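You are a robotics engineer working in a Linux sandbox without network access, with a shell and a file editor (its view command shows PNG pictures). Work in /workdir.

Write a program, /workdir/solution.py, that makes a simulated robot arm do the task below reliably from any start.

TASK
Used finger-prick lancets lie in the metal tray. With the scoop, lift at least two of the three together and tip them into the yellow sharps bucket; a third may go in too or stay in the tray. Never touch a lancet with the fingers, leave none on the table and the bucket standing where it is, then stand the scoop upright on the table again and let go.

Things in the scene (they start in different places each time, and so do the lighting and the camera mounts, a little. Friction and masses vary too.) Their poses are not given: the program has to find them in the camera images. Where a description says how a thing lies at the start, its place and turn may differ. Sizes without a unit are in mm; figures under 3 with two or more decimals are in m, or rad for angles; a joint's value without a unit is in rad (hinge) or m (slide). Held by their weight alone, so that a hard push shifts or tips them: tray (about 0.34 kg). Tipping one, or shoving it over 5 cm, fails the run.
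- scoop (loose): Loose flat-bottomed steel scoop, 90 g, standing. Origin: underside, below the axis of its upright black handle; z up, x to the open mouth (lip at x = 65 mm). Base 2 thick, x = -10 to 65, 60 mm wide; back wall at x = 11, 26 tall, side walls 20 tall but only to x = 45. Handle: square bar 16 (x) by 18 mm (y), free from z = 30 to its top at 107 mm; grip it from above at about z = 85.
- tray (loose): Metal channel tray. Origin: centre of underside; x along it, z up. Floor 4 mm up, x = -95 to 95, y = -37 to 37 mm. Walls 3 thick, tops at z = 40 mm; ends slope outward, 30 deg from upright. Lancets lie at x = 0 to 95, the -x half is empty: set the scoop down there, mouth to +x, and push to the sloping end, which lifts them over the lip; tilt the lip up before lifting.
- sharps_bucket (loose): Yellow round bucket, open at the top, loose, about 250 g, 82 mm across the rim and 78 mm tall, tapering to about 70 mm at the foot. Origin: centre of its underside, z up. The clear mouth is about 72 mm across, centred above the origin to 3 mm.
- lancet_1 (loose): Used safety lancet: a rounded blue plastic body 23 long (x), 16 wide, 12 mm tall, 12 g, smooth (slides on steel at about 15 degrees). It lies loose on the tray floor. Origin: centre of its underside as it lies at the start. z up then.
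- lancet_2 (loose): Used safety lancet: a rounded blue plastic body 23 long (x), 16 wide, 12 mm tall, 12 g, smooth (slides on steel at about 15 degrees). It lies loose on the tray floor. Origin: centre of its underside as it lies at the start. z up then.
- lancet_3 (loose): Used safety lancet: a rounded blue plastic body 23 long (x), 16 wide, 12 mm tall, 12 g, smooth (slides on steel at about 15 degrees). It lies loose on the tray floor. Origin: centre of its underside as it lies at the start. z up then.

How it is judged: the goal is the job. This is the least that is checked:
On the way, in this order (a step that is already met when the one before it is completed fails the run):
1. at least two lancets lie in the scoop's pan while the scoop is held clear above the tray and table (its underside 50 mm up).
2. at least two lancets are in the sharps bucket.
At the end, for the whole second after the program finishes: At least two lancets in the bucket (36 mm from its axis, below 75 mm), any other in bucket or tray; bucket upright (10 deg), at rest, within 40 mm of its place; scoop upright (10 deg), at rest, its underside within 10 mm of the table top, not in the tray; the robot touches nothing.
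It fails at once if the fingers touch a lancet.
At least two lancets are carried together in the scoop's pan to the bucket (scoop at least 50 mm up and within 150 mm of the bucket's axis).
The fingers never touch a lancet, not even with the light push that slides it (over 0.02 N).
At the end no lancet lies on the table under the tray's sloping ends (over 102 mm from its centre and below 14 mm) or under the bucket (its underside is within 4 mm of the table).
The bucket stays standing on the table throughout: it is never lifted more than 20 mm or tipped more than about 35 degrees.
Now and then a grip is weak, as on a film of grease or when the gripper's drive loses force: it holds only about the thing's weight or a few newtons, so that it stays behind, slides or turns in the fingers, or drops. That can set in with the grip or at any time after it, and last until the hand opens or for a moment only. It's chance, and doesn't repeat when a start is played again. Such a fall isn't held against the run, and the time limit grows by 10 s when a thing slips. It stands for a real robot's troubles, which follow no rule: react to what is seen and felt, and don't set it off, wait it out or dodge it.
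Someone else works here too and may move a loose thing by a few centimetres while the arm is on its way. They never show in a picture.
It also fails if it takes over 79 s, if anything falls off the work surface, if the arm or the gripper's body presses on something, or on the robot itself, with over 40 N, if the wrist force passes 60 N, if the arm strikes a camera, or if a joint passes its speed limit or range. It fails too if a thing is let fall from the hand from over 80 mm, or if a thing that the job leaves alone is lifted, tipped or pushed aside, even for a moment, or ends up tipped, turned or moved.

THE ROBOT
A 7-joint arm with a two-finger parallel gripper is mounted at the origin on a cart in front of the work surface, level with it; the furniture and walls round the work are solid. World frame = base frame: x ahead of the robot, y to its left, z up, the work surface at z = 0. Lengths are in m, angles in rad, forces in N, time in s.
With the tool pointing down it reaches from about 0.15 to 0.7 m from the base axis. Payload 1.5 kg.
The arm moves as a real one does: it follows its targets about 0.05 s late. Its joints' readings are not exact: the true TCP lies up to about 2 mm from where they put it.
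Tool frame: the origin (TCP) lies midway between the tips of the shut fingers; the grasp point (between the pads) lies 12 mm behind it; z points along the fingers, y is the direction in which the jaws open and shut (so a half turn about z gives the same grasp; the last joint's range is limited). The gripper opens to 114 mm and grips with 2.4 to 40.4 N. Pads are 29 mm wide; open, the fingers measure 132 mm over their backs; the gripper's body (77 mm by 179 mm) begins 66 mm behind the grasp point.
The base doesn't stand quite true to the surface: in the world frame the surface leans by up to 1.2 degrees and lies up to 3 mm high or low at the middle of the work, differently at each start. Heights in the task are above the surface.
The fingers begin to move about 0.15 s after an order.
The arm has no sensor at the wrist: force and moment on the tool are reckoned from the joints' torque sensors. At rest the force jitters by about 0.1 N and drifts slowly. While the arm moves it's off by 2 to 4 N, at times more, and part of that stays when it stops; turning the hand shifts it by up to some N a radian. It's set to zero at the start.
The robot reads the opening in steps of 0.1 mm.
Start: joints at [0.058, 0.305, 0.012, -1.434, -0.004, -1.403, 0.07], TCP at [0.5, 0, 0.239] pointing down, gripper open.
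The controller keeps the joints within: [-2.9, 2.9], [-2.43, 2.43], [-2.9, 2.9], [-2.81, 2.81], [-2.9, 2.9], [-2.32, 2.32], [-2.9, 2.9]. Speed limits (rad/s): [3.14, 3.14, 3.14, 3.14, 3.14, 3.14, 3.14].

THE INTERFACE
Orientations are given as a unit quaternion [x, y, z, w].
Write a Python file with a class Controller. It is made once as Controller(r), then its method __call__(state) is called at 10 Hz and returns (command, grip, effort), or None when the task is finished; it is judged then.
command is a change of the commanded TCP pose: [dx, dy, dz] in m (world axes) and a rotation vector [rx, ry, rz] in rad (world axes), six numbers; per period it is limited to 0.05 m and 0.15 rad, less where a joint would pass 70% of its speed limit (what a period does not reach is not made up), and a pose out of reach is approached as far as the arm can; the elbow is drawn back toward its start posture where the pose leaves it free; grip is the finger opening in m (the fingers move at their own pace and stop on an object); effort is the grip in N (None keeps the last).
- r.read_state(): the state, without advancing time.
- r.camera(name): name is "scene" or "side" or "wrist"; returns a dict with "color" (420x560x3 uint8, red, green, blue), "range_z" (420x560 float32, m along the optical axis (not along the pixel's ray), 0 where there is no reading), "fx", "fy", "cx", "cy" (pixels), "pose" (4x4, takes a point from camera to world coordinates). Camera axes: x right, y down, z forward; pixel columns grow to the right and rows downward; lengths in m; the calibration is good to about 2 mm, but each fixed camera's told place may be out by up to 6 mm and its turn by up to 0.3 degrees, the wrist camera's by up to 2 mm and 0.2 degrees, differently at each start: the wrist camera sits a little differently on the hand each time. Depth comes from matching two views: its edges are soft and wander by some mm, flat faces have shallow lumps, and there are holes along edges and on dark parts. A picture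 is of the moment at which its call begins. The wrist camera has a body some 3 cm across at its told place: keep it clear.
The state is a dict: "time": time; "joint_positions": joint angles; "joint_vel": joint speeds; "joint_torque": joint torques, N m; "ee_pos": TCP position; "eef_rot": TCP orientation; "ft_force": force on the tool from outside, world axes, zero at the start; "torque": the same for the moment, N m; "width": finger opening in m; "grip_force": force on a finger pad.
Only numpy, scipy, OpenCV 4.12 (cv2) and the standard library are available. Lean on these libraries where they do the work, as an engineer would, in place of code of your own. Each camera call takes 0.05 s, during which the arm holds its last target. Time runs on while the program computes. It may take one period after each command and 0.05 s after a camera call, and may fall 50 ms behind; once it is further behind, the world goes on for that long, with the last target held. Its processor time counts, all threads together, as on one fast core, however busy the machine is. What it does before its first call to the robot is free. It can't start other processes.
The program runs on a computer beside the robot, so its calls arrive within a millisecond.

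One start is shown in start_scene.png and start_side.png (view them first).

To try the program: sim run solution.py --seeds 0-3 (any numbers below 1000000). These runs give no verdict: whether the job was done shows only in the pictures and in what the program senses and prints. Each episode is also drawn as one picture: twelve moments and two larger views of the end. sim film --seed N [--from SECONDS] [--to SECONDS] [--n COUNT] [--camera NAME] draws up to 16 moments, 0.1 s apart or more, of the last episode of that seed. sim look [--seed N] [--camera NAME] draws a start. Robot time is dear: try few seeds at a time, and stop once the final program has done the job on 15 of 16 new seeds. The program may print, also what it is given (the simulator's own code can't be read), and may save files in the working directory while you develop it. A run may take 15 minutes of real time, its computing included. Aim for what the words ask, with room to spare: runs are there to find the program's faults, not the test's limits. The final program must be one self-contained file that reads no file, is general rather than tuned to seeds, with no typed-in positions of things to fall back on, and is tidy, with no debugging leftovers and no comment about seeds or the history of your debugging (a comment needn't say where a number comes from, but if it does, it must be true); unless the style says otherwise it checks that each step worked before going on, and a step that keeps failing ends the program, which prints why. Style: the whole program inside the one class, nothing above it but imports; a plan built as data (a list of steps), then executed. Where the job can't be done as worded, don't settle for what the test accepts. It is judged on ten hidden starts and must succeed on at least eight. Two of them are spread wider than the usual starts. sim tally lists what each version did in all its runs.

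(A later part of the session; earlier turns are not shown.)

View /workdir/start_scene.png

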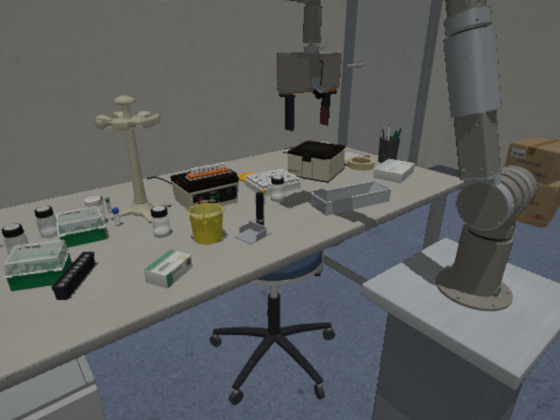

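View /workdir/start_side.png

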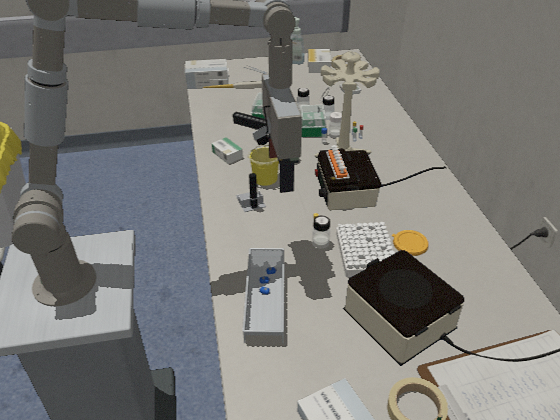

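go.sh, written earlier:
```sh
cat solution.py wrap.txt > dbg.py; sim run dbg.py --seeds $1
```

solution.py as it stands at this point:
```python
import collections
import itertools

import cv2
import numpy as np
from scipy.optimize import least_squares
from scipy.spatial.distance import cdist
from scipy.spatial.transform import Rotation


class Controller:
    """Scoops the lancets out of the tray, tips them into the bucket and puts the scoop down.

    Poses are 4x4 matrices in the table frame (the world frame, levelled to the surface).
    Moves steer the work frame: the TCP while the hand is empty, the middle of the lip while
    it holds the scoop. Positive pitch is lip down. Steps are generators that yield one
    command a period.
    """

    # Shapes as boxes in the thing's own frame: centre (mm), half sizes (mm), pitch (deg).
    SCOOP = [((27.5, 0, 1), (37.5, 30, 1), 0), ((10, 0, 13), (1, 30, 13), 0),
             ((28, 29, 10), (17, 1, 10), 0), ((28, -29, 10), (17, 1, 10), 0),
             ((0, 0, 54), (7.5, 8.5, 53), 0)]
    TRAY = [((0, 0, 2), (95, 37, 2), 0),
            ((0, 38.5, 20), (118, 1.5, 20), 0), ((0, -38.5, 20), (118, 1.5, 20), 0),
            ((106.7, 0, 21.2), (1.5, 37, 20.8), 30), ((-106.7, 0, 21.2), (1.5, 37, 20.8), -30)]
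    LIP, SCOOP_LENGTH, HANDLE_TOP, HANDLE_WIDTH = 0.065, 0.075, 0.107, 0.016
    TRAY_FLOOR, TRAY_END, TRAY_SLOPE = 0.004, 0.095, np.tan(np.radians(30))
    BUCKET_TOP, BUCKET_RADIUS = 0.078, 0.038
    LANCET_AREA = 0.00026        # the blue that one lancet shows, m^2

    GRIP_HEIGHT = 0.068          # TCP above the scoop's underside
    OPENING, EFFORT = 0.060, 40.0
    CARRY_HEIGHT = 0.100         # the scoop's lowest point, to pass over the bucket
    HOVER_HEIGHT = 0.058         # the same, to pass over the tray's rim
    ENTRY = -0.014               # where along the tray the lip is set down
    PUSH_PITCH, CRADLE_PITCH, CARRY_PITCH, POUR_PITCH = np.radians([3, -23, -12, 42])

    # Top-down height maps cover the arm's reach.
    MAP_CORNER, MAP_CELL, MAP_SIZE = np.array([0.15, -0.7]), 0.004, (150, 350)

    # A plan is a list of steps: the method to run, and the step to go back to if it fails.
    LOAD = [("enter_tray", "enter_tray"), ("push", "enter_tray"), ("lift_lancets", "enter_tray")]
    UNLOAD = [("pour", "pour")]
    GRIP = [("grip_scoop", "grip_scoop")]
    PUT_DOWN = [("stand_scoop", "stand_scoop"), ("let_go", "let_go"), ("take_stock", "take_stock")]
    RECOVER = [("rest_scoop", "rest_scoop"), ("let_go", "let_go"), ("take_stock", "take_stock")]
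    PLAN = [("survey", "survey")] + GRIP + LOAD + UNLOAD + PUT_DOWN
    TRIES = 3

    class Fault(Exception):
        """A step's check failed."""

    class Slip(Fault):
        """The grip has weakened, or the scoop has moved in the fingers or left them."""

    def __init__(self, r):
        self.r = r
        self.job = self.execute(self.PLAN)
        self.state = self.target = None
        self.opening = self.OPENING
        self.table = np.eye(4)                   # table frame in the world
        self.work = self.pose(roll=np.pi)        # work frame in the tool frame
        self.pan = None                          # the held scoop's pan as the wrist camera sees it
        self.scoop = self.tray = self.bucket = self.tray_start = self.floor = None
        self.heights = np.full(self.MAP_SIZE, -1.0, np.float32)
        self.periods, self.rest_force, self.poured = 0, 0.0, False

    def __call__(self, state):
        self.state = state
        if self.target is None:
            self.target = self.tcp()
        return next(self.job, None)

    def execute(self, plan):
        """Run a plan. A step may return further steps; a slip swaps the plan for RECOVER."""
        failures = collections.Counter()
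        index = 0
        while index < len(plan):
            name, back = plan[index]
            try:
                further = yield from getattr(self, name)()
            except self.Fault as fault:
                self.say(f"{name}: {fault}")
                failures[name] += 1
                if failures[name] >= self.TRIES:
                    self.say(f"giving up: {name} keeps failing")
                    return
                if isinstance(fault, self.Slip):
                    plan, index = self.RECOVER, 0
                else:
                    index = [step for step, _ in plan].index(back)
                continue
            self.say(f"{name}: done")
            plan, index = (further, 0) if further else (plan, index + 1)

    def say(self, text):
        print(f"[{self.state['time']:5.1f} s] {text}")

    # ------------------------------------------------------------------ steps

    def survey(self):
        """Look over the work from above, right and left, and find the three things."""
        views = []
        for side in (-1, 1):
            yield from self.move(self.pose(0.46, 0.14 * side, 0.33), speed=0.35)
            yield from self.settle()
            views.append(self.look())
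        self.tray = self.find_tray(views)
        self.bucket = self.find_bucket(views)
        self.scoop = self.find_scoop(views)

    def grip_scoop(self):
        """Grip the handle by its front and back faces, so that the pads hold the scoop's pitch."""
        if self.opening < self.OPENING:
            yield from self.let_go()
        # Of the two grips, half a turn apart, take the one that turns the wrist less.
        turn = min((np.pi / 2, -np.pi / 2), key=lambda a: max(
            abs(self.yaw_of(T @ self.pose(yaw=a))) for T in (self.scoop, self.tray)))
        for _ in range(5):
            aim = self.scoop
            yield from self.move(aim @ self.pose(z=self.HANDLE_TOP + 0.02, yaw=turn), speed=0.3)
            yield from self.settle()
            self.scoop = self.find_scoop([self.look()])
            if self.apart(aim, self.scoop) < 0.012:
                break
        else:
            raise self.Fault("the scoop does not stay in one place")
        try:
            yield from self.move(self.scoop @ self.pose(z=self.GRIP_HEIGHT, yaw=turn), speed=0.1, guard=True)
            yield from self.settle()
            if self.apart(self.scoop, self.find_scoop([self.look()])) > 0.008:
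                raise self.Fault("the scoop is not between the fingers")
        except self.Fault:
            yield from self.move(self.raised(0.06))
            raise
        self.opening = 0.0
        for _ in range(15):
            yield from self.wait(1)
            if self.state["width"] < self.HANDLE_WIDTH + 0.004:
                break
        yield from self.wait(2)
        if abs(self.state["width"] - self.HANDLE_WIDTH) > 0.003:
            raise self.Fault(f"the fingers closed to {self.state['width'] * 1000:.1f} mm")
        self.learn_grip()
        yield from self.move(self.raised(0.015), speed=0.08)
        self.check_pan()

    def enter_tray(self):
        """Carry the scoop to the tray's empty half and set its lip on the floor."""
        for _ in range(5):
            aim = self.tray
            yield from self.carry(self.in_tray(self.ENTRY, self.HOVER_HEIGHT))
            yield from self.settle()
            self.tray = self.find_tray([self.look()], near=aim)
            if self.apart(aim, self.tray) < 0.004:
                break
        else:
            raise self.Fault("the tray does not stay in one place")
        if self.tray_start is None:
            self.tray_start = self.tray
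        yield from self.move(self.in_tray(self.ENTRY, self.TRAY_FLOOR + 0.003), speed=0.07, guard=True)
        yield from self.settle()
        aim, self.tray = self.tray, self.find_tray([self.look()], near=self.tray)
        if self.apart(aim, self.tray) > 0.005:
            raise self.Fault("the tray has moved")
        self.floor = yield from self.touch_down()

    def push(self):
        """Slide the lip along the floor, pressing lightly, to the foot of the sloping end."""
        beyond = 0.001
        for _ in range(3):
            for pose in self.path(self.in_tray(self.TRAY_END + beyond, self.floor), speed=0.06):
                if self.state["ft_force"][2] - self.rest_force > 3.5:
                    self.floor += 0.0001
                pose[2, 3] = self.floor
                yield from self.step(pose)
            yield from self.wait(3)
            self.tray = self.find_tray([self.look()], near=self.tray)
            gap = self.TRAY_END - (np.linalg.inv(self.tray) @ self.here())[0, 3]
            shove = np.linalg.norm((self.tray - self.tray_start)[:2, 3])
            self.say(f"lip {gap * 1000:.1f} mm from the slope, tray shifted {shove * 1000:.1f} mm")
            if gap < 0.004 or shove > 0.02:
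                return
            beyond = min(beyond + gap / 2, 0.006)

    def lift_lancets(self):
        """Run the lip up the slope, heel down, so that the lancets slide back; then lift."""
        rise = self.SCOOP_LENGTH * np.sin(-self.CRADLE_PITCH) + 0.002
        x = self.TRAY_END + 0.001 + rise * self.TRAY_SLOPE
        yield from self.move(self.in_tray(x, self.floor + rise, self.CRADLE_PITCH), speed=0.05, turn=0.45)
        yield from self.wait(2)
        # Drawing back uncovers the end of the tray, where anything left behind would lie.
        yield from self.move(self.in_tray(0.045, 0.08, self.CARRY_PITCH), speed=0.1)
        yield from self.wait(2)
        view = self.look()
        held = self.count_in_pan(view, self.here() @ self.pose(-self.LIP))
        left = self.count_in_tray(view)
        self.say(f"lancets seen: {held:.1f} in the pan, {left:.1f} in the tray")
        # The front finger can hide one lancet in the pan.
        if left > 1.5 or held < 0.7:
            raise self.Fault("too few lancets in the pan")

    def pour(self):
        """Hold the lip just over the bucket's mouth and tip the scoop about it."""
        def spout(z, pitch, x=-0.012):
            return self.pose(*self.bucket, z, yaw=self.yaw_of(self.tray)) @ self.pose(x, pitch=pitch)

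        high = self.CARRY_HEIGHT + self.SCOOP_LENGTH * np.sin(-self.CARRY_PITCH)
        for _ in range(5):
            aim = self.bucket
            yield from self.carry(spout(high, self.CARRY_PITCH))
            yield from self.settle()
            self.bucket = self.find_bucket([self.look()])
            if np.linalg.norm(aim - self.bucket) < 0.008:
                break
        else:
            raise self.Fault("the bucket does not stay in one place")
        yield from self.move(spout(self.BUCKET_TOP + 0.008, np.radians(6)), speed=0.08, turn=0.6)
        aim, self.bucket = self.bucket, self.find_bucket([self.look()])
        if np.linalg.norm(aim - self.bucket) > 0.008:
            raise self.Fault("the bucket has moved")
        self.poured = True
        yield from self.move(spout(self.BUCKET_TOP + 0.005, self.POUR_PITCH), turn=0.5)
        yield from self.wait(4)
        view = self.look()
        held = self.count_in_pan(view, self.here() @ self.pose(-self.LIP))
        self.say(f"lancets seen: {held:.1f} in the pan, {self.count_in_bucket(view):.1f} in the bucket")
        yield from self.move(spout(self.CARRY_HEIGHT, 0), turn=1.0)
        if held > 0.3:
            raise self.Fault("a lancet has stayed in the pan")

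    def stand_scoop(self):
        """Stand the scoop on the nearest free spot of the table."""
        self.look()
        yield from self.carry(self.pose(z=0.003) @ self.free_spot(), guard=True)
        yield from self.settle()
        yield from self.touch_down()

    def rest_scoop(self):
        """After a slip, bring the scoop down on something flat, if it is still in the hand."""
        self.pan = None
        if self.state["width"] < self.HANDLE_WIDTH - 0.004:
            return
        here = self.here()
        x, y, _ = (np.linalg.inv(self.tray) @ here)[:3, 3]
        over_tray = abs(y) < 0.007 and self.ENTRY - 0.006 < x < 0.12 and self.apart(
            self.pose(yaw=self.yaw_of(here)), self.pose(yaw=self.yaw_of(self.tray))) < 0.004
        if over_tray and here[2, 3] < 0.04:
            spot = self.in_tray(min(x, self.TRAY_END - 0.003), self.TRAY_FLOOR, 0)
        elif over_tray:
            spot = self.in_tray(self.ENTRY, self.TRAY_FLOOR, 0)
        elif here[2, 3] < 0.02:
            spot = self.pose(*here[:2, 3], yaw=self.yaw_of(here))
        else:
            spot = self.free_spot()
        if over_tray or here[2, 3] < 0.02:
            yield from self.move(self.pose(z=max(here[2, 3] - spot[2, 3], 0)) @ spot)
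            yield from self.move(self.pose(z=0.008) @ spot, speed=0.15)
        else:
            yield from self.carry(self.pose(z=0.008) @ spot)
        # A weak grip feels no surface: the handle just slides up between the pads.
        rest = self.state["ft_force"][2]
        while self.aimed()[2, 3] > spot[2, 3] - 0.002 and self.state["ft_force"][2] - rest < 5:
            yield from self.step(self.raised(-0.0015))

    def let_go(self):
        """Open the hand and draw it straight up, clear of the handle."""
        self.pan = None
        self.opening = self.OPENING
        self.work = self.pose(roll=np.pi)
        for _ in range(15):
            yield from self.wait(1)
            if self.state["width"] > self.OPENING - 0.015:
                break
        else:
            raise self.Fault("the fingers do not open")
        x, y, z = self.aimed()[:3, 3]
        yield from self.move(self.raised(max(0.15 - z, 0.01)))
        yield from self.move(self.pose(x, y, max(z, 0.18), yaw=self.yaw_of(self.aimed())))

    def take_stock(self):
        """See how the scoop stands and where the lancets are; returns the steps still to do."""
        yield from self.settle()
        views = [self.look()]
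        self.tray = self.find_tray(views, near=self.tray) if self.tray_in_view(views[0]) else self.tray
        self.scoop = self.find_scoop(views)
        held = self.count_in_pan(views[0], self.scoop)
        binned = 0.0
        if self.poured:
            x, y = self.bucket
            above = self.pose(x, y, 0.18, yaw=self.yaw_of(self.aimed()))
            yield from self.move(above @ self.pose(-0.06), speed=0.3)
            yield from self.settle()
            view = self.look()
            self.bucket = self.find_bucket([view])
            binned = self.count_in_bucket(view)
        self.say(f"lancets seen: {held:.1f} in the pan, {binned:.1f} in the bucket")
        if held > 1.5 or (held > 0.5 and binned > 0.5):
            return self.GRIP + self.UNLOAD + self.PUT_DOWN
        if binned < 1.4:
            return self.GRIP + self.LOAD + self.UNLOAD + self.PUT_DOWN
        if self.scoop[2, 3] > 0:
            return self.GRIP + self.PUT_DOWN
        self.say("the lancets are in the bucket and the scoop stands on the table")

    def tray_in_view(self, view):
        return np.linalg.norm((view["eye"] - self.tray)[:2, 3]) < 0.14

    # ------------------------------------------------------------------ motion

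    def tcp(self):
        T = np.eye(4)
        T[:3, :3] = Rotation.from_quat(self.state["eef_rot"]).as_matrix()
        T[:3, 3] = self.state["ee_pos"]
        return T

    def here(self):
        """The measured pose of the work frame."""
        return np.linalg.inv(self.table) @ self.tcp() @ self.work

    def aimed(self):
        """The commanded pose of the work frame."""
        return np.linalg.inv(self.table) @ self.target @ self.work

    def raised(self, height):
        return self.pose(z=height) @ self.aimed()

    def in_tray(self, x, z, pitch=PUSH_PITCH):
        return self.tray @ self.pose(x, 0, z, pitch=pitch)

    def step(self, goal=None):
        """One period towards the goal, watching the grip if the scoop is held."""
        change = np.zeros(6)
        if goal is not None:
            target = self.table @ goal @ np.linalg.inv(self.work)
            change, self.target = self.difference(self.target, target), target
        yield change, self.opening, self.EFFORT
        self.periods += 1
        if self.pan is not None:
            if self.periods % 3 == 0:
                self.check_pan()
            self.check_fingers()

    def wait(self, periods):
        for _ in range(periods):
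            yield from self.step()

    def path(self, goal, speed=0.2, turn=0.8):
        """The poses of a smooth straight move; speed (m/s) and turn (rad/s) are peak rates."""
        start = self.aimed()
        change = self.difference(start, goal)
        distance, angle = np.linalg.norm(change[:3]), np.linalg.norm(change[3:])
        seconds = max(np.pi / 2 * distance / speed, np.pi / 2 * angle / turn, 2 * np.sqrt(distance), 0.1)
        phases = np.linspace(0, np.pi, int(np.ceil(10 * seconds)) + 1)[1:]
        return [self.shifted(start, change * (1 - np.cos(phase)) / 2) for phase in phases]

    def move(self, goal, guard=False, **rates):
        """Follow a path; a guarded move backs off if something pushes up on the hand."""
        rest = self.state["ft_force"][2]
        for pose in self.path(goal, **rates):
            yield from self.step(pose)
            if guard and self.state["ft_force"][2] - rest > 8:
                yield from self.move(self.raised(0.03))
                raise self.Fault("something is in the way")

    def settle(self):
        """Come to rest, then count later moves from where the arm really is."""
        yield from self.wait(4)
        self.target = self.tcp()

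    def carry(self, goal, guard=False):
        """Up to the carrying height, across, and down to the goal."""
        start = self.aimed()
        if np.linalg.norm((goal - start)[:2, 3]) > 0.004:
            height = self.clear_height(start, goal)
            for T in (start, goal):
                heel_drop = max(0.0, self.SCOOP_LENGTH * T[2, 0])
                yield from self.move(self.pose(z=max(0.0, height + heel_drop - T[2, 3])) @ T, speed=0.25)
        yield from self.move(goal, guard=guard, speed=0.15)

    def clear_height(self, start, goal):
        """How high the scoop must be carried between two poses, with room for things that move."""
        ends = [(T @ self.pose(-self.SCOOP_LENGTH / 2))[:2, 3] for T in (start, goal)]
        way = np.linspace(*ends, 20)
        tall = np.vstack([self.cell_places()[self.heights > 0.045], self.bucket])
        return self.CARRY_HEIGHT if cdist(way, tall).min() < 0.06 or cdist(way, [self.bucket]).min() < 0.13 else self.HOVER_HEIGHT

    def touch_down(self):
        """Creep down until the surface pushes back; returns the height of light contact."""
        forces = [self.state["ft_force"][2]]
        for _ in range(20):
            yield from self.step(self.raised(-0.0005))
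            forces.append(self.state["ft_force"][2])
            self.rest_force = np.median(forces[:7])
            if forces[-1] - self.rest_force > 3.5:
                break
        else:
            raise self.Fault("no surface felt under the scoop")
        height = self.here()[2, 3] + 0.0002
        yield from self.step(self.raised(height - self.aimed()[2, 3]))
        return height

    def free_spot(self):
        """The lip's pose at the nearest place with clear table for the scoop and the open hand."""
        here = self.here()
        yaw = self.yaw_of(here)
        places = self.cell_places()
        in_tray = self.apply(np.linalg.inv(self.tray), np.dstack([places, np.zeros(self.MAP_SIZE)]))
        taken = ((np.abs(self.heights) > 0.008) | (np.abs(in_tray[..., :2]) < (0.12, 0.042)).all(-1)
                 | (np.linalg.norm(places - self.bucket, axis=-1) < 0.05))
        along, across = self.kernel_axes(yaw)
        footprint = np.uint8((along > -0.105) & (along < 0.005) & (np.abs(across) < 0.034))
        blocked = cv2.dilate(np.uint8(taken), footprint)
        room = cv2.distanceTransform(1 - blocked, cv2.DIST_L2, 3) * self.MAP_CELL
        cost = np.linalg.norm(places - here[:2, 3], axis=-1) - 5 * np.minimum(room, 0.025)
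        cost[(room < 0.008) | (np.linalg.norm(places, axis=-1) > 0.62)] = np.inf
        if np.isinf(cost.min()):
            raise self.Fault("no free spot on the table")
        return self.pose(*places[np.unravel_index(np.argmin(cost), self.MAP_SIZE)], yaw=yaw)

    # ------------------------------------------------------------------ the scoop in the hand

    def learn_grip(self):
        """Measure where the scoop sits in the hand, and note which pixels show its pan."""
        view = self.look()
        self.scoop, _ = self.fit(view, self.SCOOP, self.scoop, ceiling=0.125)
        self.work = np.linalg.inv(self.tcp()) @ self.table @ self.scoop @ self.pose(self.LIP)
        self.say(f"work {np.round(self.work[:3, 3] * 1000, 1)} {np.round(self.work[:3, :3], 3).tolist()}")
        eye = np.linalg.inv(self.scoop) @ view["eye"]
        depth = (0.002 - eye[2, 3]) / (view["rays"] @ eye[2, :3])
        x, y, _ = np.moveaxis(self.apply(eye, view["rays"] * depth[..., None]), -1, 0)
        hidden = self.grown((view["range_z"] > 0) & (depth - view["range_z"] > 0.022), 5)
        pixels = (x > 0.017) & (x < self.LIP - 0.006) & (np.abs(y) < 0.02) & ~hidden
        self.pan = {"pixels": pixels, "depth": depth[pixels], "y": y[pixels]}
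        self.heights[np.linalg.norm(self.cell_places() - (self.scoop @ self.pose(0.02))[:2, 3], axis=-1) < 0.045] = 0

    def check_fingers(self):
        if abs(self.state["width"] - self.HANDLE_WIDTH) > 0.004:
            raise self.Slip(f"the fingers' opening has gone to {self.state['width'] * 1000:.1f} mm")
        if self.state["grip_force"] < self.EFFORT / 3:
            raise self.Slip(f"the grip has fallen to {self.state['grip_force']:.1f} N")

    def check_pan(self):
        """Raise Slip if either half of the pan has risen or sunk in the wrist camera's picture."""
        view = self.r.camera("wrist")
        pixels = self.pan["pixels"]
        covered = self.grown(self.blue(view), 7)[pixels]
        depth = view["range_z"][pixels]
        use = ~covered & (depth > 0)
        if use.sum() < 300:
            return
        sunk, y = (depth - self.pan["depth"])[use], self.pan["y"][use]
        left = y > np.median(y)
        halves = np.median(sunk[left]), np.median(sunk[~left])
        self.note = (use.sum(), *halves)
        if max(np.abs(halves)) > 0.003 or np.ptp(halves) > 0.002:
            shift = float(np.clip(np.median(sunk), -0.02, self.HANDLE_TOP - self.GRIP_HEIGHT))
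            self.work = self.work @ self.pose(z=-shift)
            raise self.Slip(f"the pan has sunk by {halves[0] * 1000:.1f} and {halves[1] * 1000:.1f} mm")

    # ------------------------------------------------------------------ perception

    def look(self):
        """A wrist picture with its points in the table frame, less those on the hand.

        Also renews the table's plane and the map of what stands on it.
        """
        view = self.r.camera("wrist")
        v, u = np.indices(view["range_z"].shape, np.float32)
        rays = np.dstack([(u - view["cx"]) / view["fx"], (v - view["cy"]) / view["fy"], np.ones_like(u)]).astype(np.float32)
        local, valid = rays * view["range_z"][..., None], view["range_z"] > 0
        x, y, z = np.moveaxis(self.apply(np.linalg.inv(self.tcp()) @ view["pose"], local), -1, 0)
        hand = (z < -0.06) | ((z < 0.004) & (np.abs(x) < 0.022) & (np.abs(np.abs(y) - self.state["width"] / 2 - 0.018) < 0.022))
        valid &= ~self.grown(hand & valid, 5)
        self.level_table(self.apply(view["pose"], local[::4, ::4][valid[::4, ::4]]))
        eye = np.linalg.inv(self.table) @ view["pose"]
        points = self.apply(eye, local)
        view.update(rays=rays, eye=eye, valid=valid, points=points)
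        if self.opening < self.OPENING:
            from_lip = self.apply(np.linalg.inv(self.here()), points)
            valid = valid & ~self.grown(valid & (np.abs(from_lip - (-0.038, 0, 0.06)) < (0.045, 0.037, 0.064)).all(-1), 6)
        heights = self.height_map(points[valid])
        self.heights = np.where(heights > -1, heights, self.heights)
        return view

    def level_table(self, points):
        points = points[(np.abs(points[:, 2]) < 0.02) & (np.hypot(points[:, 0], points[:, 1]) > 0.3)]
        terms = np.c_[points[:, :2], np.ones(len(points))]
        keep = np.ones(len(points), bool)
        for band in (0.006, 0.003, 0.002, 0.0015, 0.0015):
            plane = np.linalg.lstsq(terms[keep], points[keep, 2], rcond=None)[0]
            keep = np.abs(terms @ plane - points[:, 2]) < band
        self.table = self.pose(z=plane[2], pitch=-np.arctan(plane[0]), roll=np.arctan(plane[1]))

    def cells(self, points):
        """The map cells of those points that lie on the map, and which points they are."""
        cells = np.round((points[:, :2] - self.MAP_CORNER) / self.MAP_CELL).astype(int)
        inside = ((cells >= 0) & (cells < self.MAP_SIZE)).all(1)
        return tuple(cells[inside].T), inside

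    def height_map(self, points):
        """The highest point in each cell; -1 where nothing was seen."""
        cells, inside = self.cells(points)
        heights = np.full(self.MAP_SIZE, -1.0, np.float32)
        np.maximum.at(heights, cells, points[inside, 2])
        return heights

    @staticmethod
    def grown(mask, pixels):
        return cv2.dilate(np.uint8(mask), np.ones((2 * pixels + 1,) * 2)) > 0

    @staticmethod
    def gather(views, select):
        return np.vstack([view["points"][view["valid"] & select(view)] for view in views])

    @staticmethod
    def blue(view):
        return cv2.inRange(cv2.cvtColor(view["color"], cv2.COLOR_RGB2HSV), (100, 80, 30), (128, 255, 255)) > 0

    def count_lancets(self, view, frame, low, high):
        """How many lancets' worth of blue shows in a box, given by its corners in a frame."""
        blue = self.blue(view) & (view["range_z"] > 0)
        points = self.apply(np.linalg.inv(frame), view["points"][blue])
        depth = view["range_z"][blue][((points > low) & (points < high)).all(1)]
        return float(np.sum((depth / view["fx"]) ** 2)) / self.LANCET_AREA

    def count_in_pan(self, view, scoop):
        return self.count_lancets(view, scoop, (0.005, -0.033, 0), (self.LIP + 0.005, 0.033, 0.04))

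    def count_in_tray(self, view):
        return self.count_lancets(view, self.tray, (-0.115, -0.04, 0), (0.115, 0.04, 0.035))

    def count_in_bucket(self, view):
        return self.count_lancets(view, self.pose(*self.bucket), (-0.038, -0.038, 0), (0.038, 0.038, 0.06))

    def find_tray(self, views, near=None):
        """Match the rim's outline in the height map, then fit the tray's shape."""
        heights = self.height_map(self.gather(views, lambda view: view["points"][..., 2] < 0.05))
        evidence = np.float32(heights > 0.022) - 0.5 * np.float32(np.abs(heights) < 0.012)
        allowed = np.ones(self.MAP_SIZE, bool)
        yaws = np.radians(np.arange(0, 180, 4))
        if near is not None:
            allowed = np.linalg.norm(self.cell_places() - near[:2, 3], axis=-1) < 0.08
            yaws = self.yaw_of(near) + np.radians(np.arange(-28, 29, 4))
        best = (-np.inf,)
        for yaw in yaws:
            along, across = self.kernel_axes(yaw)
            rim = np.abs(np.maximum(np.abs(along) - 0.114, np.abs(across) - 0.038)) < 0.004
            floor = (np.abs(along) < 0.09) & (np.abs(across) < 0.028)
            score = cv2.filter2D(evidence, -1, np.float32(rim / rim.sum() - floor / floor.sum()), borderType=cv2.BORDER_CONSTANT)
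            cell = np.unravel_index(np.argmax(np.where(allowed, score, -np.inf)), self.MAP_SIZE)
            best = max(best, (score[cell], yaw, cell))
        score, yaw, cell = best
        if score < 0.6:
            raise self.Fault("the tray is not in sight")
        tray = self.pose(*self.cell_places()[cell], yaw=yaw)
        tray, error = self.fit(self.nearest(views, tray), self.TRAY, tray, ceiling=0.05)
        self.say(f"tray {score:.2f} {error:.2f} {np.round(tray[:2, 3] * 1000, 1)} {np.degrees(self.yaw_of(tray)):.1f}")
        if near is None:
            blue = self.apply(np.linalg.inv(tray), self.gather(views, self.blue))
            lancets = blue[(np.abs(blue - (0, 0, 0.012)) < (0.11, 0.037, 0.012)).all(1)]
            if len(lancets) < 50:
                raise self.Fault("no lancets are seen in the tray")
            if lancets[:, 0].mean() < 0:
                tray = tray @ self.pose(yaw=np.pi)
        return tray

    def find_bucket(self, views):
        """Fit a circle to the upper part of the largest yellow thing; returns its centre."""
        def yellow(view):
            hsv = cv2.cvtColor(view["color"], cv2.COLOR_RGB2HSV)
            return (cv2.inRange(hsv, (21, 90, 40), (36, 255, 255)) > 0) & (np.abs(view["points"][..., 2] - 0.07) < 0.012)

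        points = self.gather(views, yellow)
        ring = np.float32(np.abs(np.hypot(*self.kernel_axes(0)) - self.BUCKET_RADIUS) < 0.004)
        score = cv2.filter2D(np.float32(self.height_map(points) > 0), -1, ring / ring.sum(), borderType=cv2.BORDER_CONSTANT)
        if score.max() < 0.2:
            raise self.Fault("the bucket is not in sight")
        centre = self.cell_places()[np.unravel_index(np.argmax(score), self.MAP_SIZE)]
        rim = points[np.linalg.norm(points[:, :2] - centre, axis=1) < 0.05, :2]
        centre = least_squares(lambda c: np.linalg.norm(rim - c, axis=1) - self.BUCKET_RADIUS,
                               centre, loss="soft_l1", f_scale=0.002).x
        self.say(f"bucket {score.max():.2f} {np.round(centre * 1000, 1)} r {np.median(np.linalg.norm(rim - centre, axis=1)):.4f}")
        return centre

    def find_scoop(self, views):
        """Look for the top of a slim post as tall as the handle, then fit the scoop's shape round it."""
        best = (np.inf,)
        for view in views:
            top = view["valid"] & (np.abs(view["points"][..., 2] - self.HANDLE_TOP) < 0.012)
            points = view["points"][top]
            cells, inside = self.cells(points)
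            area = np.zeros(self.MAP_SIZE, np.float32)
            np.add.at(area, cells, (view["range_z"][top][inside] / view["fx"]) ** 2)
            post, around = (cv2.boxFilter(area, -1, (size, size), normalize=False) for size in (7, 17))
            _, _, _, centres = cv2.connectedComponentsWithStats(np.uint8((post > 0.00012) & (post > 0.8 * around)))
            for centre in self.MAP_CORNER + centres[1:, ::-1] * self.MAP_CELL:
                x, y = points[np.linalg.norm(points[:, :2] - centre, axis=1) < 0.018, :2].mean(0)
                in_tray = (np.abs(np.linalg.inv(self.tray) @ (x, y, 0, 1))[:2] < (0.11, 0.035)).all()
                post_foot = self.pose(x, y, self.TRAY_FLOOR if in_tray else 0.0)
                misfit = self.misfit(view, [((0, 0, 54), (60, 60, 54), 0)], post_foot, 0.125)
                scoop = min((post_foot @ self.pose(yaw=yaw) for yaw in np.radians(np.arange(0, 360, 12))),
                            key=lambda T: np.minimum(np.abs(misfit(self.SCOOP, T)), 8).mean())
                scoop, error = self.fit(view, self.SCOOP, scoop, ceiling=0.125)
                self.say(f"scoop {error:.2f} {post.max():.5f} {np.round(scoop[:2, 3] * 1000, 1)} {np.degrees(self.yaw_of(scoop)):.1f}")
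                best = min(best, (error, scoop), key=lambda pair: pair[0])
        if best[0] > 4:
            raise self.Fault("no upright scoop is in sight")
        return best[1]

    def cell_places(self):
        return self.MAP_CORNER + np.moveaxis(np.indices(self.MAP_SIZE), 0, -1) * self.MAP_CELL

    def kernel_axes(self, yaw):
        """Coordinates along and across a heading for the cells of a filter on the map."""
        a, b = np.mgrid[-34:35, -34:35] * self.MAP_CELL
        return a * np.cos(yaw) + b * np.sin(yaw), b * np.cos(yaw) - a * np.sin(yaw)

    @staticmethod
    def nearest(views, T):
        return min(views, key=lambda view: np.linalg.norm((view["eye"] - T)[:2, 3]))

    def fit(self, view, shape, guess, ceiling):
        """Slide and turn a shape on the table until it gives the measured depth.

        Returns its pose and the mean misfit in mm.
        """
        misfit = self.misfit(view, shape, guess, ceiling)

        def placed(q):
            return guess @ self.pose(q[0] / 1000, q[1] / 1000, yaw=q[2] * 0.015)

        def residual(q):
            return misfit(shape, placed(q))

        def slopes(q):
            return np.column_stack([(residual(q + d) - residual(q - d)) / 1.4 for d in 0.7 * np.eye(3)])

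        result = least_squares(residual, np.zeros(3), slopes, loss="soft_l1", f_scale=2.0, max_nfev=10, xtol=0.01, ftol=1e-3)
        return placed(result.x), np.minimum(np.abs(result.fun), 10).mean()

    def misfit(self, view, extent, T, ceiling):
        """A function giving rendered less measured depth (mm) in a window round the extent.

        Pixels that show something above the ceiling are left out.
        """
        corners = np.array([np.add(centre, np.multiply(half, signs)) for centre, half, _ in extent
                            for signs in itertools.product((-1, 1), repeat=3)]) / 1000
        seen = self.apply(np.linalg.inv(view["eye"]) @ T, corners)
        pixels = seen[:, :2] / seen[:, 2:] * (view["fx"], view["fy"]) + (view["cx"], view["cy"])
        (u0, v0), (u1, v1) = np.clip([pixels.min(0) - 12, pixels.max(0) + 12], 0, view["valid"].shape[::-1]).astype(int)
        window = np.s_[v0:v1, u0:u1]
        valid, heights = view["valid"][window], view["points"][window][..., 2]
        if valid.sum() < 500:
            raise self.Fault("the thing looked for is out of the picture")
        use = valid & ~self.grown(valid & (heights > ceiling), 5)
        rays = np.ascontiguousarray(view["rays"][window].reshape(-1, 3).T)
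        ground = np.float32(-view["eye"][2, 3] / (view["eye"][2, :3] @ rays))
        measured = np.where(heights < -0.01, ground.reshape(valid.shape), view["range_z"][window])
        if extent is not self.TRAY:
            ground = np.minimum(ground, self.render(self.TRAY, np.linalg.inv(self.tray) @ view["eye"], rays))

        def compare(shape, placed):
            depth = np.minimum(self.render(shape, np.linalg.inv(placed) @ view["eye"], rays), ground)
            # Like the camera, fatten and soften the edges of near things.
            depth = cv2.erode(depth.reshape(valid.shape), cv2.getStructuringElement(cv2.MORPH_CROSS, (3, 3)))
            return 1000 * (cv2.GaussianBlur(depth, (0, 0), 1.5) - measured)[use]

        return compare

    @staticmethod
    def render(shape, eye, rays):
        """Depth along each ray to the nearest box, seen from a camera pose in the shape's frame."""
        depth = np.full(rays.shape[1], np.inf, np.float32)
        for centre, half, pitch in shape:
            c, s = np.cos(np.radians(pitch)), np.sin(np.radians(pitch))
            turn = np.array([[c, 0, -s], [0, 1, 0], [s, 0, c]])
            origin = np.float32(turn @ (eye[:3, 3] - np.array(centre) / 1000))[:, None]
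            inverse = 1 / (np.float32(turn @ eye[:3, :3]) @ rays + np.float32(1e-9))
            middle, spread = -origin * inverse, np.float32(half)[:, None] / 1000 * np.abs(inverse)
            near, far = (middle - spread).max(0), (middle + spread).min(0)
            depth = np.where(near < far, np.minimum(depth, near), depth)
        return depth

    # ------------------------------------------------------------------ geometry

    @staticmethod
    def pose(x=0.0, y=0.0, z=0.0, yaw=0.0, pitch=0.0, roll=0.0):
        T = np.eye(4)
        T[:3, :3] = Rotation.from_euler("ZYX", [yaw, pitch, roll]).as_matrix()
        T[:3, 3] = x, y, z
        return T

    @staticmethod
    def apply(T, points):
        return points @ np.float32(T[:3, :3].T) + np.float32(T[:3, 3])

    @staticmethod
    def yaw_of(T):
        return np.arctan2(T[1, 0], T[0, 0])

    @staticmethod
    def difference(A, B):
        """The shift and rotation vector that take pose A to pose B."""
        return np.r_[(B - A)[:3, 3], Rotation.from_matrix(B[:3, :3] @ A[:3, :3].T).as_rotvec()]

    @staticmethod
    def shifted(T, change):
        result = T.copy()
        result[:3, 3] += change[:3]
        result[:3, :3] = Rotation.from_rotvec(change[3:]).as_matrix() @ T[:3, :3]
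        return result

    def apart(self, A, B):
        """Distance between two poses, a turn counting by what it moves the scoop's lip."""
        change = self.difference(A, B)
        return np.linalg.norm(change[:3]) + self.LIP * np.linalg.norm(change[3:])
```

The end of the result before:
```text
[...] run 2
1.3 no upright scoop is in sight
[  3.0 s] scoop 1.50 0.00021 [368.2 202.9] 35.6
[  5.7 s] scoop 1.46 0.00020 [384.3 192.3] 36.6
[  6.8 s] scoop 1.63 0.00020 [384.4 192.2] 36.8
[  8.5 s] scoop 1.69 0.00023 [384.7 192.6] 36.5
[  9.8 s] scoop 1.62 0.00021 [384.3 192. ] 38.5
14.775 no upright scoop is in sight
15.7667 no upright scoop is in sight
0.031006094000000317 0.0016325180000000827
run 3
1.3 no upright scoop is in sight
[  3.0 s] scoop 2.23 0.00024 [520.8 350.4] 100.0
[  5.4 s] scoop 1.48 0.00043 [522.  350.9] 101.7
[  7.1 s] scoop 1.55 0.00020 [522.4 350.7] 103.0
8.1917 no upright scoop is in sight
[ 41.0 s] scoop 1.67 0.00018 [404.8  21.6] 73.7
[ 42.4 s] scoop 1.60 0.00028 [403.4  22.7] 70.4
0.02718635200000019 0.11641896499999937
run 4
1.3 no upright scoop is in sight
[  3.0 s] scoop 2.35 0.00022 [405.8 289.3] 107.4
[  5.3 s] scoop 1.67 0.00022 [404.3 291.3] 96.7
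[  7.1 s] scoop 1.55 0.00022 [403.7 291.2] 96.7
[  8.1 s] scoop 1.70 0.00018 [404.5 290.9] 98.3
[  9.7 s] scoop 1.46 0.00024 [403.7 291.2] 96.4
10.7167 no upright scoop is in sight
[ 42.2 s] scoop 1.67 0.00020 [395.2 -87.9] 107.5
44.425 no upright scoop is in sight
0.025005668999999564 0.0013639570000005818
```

```bash
cd /workdir; cat > edit.py <<'E'
s=open('solution.py').read()
s=s.replace("post > 0.00012","post > 0.00007")
s=s.replace('''        self.scoop, _ = self.fit(view, self.SCOOP, self.scoop, ceiling=0.125)
''','''        # The pads have squared the handle to the hand, so only its place is fitted.
        twist = (self.yaw_of(self.here()) - self.yaw_of(self.scoop) + np.pi / 4) % (np.pi / 2) - np.pi / 4
        self.scoop, _ = self.fit(view, self.SCOOP, self.scoop @ self.pose(yaw=twist), ceiling=0.125, turn=False)
''')
s=s.replace("def fit(self, view, shape, guess, ceiling):","def fit(self, view, shape, guess, ceiling, turn=True):")
s=s.replace("yaw=q[2] * 0.015)","yaw=q[2] * 0.015 if turn else 0.0)").replace("0.7 * np.eye(3)","0.7 * np.eye(len(q))").replace("least_squares(residual, np.zeros(3), slopes, ","least_squares(residual, np.zeros(3 if turn else 2), slopes,\n                               ")
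open('solution.py','w').write(s)
w=open('wrap.txt').read()
w=w.replace("    def say(","""    def free_spot(s):
        T=super().free_spot(); s.M.append((s.state['time'],(s.heights.copy(),T))); return T
    def say(""")
open('wrap.txt','w').write(w)
E
python3 edit.py; sh go.sh 2-5
```

```text
seed 2: ran (42.8 s, 2.3 s of it while the program computed)
  peaks (forces smoothed over 0.04 s; joint_speed as a share of its limit): {'wrist_N': 6.16, 'joint_speed': 0.59}; upsets: ['scoop was moved 19 mm at 4.8 s']
  printed:
    [  3.0 s] tray 1.44 1.60 [476.  -82.7] 75.8
    [  3.0 s] bucket 0.98 [520.1 102.4] r 0.0375
    [  3.0 s] scoop 1.51 0.00021 [368.2 202.6] 36.8
    [  3.0 s] survey: done
    [  5.9 s] scoop 1.43 0.00022 [384.1 193.1] 35.9
    [  6.9 s] scoop 1.63 0.00023 [384.5 192.5] 35.9
    [  8.5 s] scoop 1.57 0.00020 [384.5 192.7] 36.3
    [  9.8 s] work [ -0.2 -64.4  67.7] [[0.0, -1.0, 0.0], [-1.0, 0.0, 0.002], [-0.002, -0.0, -1.0]]
    [ 10.2 s] grip_scoop: done
    [ 14.5 s] tray 0.95 1.72 [475.9 -82.7] 75.9
    [ 16.6 s] tray 0.92 2.47 [475.8 -83.2] 75.8
    [ 18.3 s] enter_tray: done
    [ 22.1 s] tray 1.21 1.96 [475.4 -82.9] 75.9
    [ 22.1 s] lip -0.2 mm from the slope, tray shifted 0.6 mm
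    [ 22.1 s] push: done
    [ 26.2 s] lancets seen: 2.1 in the pan, 0.0 in the tray
    [ 26.2 s] lift_lancets: done
    [ 28.4 s] bucket 0.62 [520.1 102. ] r 0.0382
    [ 29.4 s] bucket 0.69 [520.5 102. ] r 0.0380
    [ 32.3 s] lancets seen: 0.0 in the pan, 2.2 in the bucket
    [ 33.8 s] pour: done
    [ 37.9 s] stand_scoop: done
    [ 39.5 s] let_go: done
    [ 39.9 s] tray 1.45 1.88 [476.7 -79.8] 75.9
    [ 39.9 s] scoop 1.69 0.00022 [378.7 -16.9] 77.8
    [ 41.5 s] bucket 0.98 [519.5 103.4] r 0.0371
    [ 41.5 s] lancets seen: 0.0 in the pan, 2.8 in the bucket
    [ 41.5 s] the lancets are in the bucket and the scoop stands on the table
    [ 41.5 s] take_stock: done
    d/run8_1580.pkl
seed 3: ran (43.98 s, 2.12 s of it while the program computed)
  peaks (forces smoothed over 0.04 s; joint_speed as a share of its limit): {'wrist_N': 5.68, 'joint_speed': 0.52}; upsets: ['scoop was moved 25 mm at 4.1 s']
  printed:
    [  3.0 s] tray 1.35 1.89 [ 523.5 -136.6] 92.9
    [  3.0 s] bucket 1.00 [505.1 167.1] r 0.0376
    [  3.0 s] scoop 1.93 0.00024 [391.3 312.9] 68.1
    [  3.0 s] survey: done
    [  5.4 s] scoop 1.47 0.00020 [377.8 333.9] 63.8
    [  6.4 s] scoop 1.46 0.00022 [377.7 333.8] 64.3
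    [  8.1 s] scoop 1.38 0.00024 [378.2 333.5] 65.6
    [  9.3 s] work [  1.1 -64.2  67.9] [[-0.0, -1.0, 0.0], [-1.0, -0.0, -0.001], [0.001, -0.0, -1.0]]
    [  9.8 s] grip_scoop: done
    [ 15.6 s] tray 0.94 1.83 [ 523.7 -137. ] 92.8
    [ 18.0 s] tray 0.93 2.48 [ 523.8 -137.9] 92.9
    [ 19.6 s] enter_tray: done
    [ 23.3 s] tray 1.20 2.09 [ 523.4 -137.8] 92.8
    [ 23.3 s] lip -0.6 mm from the slope, tray shifted 0.9 mm
    [ 23.3 s] push: done
    [ 27.5 s] lancets seen: 2.2 in the pan, 0.0 in the tray
    [ 27.5 s] lift_lancets: done
    [ 30.5 s] bucket 0.64 [506.1 167.1] r 0.0381
    [ 31.6 s] bucket 0.71 [506.3 167.2] r 0.0379
    [ 34.4 s] lancets seen: 0.0 in the pan, 1.8 in the bucket
    [ 35.9 s] pour: done
    [ 39.3 s] stand_scoop: done
    [ 40.9 s] let_go: done
    [ 41.3 s] scoop 1.51 0.00018 [493.8  37.2] 94.5
    [ 42.6 s] bucket 1.00 [505.3 167.8] r 0.0371
    [ 42.6 s] lancets seen: 0.0 in the pan, 1.8 in the bucket
    [ 42.6 s] the lancets are in the bucket and the scoop stands on the table
    [ 42.6 s] take_stock: done
    d/run5_2807.pkl
seed 4: ran (43.25 s, 2.2 s of it while the program computed)
  peaks (forces smoothed over 0.04 s; joint_speed as a share of its limit): {'wrist_N': 7.78, 'joint_speed': 0.46}
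  printed:
    [  3.0 s] tray 1.41 1.54 [ 487.1 -179.8] 75.7
    [  3.0 s] bucket 0.99 [529.8 104.8] r 0.0374
    [  3.0 s] scoop 1.41 0.00023 [472.5 220.5] 57.4
    [  3.0 s] survey: done
    [  5.2 s] scoop 1.81 0.00023 [474.4 219.7] 57.2
    [  6.8 s] scoop 1.92 0.00020 [474.4 219.2] 58.5
    [  8.3 s] work [ -0.3 -64.8  67.9] [[0.0, -1.0, -0.001], [-1.0, -0.0, 0.001], [-0.001, 0.001, -1.0]]
    [  8.7 s] grip_scoop: done
    [ 14.0 s] tray 0.96 1.63 [ 487.  -181.2] 75.6
    [ 16.0 s] tray 0.91 2.50 [ 487.  -181.8] 75.6
    [ 17.9 s] enter_tray: done
    [ 21.6 s] tray 1.19 2.04 [ 487.  -181.5] 75.7
    [ 21.6 s] lip -1.1 mm from the slope, tray shifted 0.3 mm
    [ 21.6 s] push: done
    [ 25.8 s] lancets seen: 2.3 in the pan, 0.0 in the tray
    [ 25.8 s] lift_lancets: done
    [ 28.7 s] bucket 0.66 [530.7 103.7] r 0.0381
    [ 29.8 s] bucket 0.69 [531.9 104. ] r 0.0379
    [ 32.6 s] lancets seen: 0.0 in the pan, 0.9 in the bucket
    [ 34.1 s] pour: done
    [ 38.2 s] stand_scoop: done
    [ 39.8 s] let_go: done
    [ 40.2 s] tray 1.28 1.38 [ 487.  -178.9] 75.7
    [ 40.2 s] scoop 1.61 0.00024 [410.8 -23.7] 77.3
    [ 41.9 s] bucket 0.98 [530.6 106. ] r 0.0369
    [ 41.9 s] lancets seen: 0.0 in the pan, 2.6 in the bucket
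    [ 41.9 s] the lancets are in the bucket and the scoop stands on the table
    [ 41.9 s] take_stock: done
    d/run7_790.pkl
seed 5: ran (40.26 s, 1.36 s of it while the program computed)
  peaks (forces smoothed over 0.04 s; joint_speed as a share of its limit): {'wrist_N': 5.77, 'joint_speed': 0.56}
  printed:
    [  3.0 s] tray 1.35 1.88 [457.2  -9.7] 82.5
    [  3.0 s] bucket 0.94 [556.8 205.7] r 0.0378
    [  3.0 s] scoop 1.75 0.00019 [433.4 186.6] 51.1
    [  3.0 s] survey: done
    [  5.1 s] scoop 1.74 0.00020 [432.1 184.2] 49.5
    [  6.8 s] scoop 1.76 0.00022 [432.  184.1] 49.8
    [  8.0 s] work [ -0.5 -63.9  67.1] [[-0.0, -1.0, -0.0], [-1.0, -0.0, 0.001], [-0.001, 0.0, -1.0]]
    [  8.4 s] grip_scoop: done
    [ 12.2 s] tray 0.91 1.85 [456.8 -11.5] 82.5
    [ 14.3 s] tray 0.94 2.39 [456.8 -11.6] 82.5
    [ 15.8 s] enter_tray: done
    [ 19.6 s] tray 1.22 2.02 [456.4 -11.2] 82.5
    [ 19.6 s] lip -0.2 mm from the slope, tray shifted 0.5 mm
    [ 19.6 s] push: done
    [ 23.6 s] lancets seen: 2.1 in the pan, 0.0 in the tray
    [ 23.6 s] lift_lancets: done
    [ 26.1 s] bucket 0.65 [558.3 205.8] r 0.0382
    [ 27.2 s] bucket 0.70 [558.5 205.7] r 0.0381
    [ 30.1 s] lancets seen: 0.0 in the pan, 1.4 in the bucket
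    [ 31.5 s] pour: done
    [ 35.8 s] stand_scoop: done
    [ 37.4 s] let_go: done
    [ 37.8 s] scoop 1.72 0.00022 [402.8 212. ] 83.5
    [ 38.9 s] bucket 0.98 [557.1 206.9] r 0.0372
    [ 38.9 s] lancets seen: 0.0 in the pan, 2.8 in the bucket
    [ 38.9 s] the lancets are in the bucket and the scoop stands on the table
    [ 38.9 s] take_stock: done
    d/run6_1103.pkl
seed 2 drawn, picture: /workdir/pics/film_11_2.png
seed 3 drawn, picture: /workdir/pics/film_11_3.png
seed 4 drawn, picture: /workdir/pics/film_11_4.png
seed 5 drawn, picture: /workdir/pics/film_11_5.png
4 run
```

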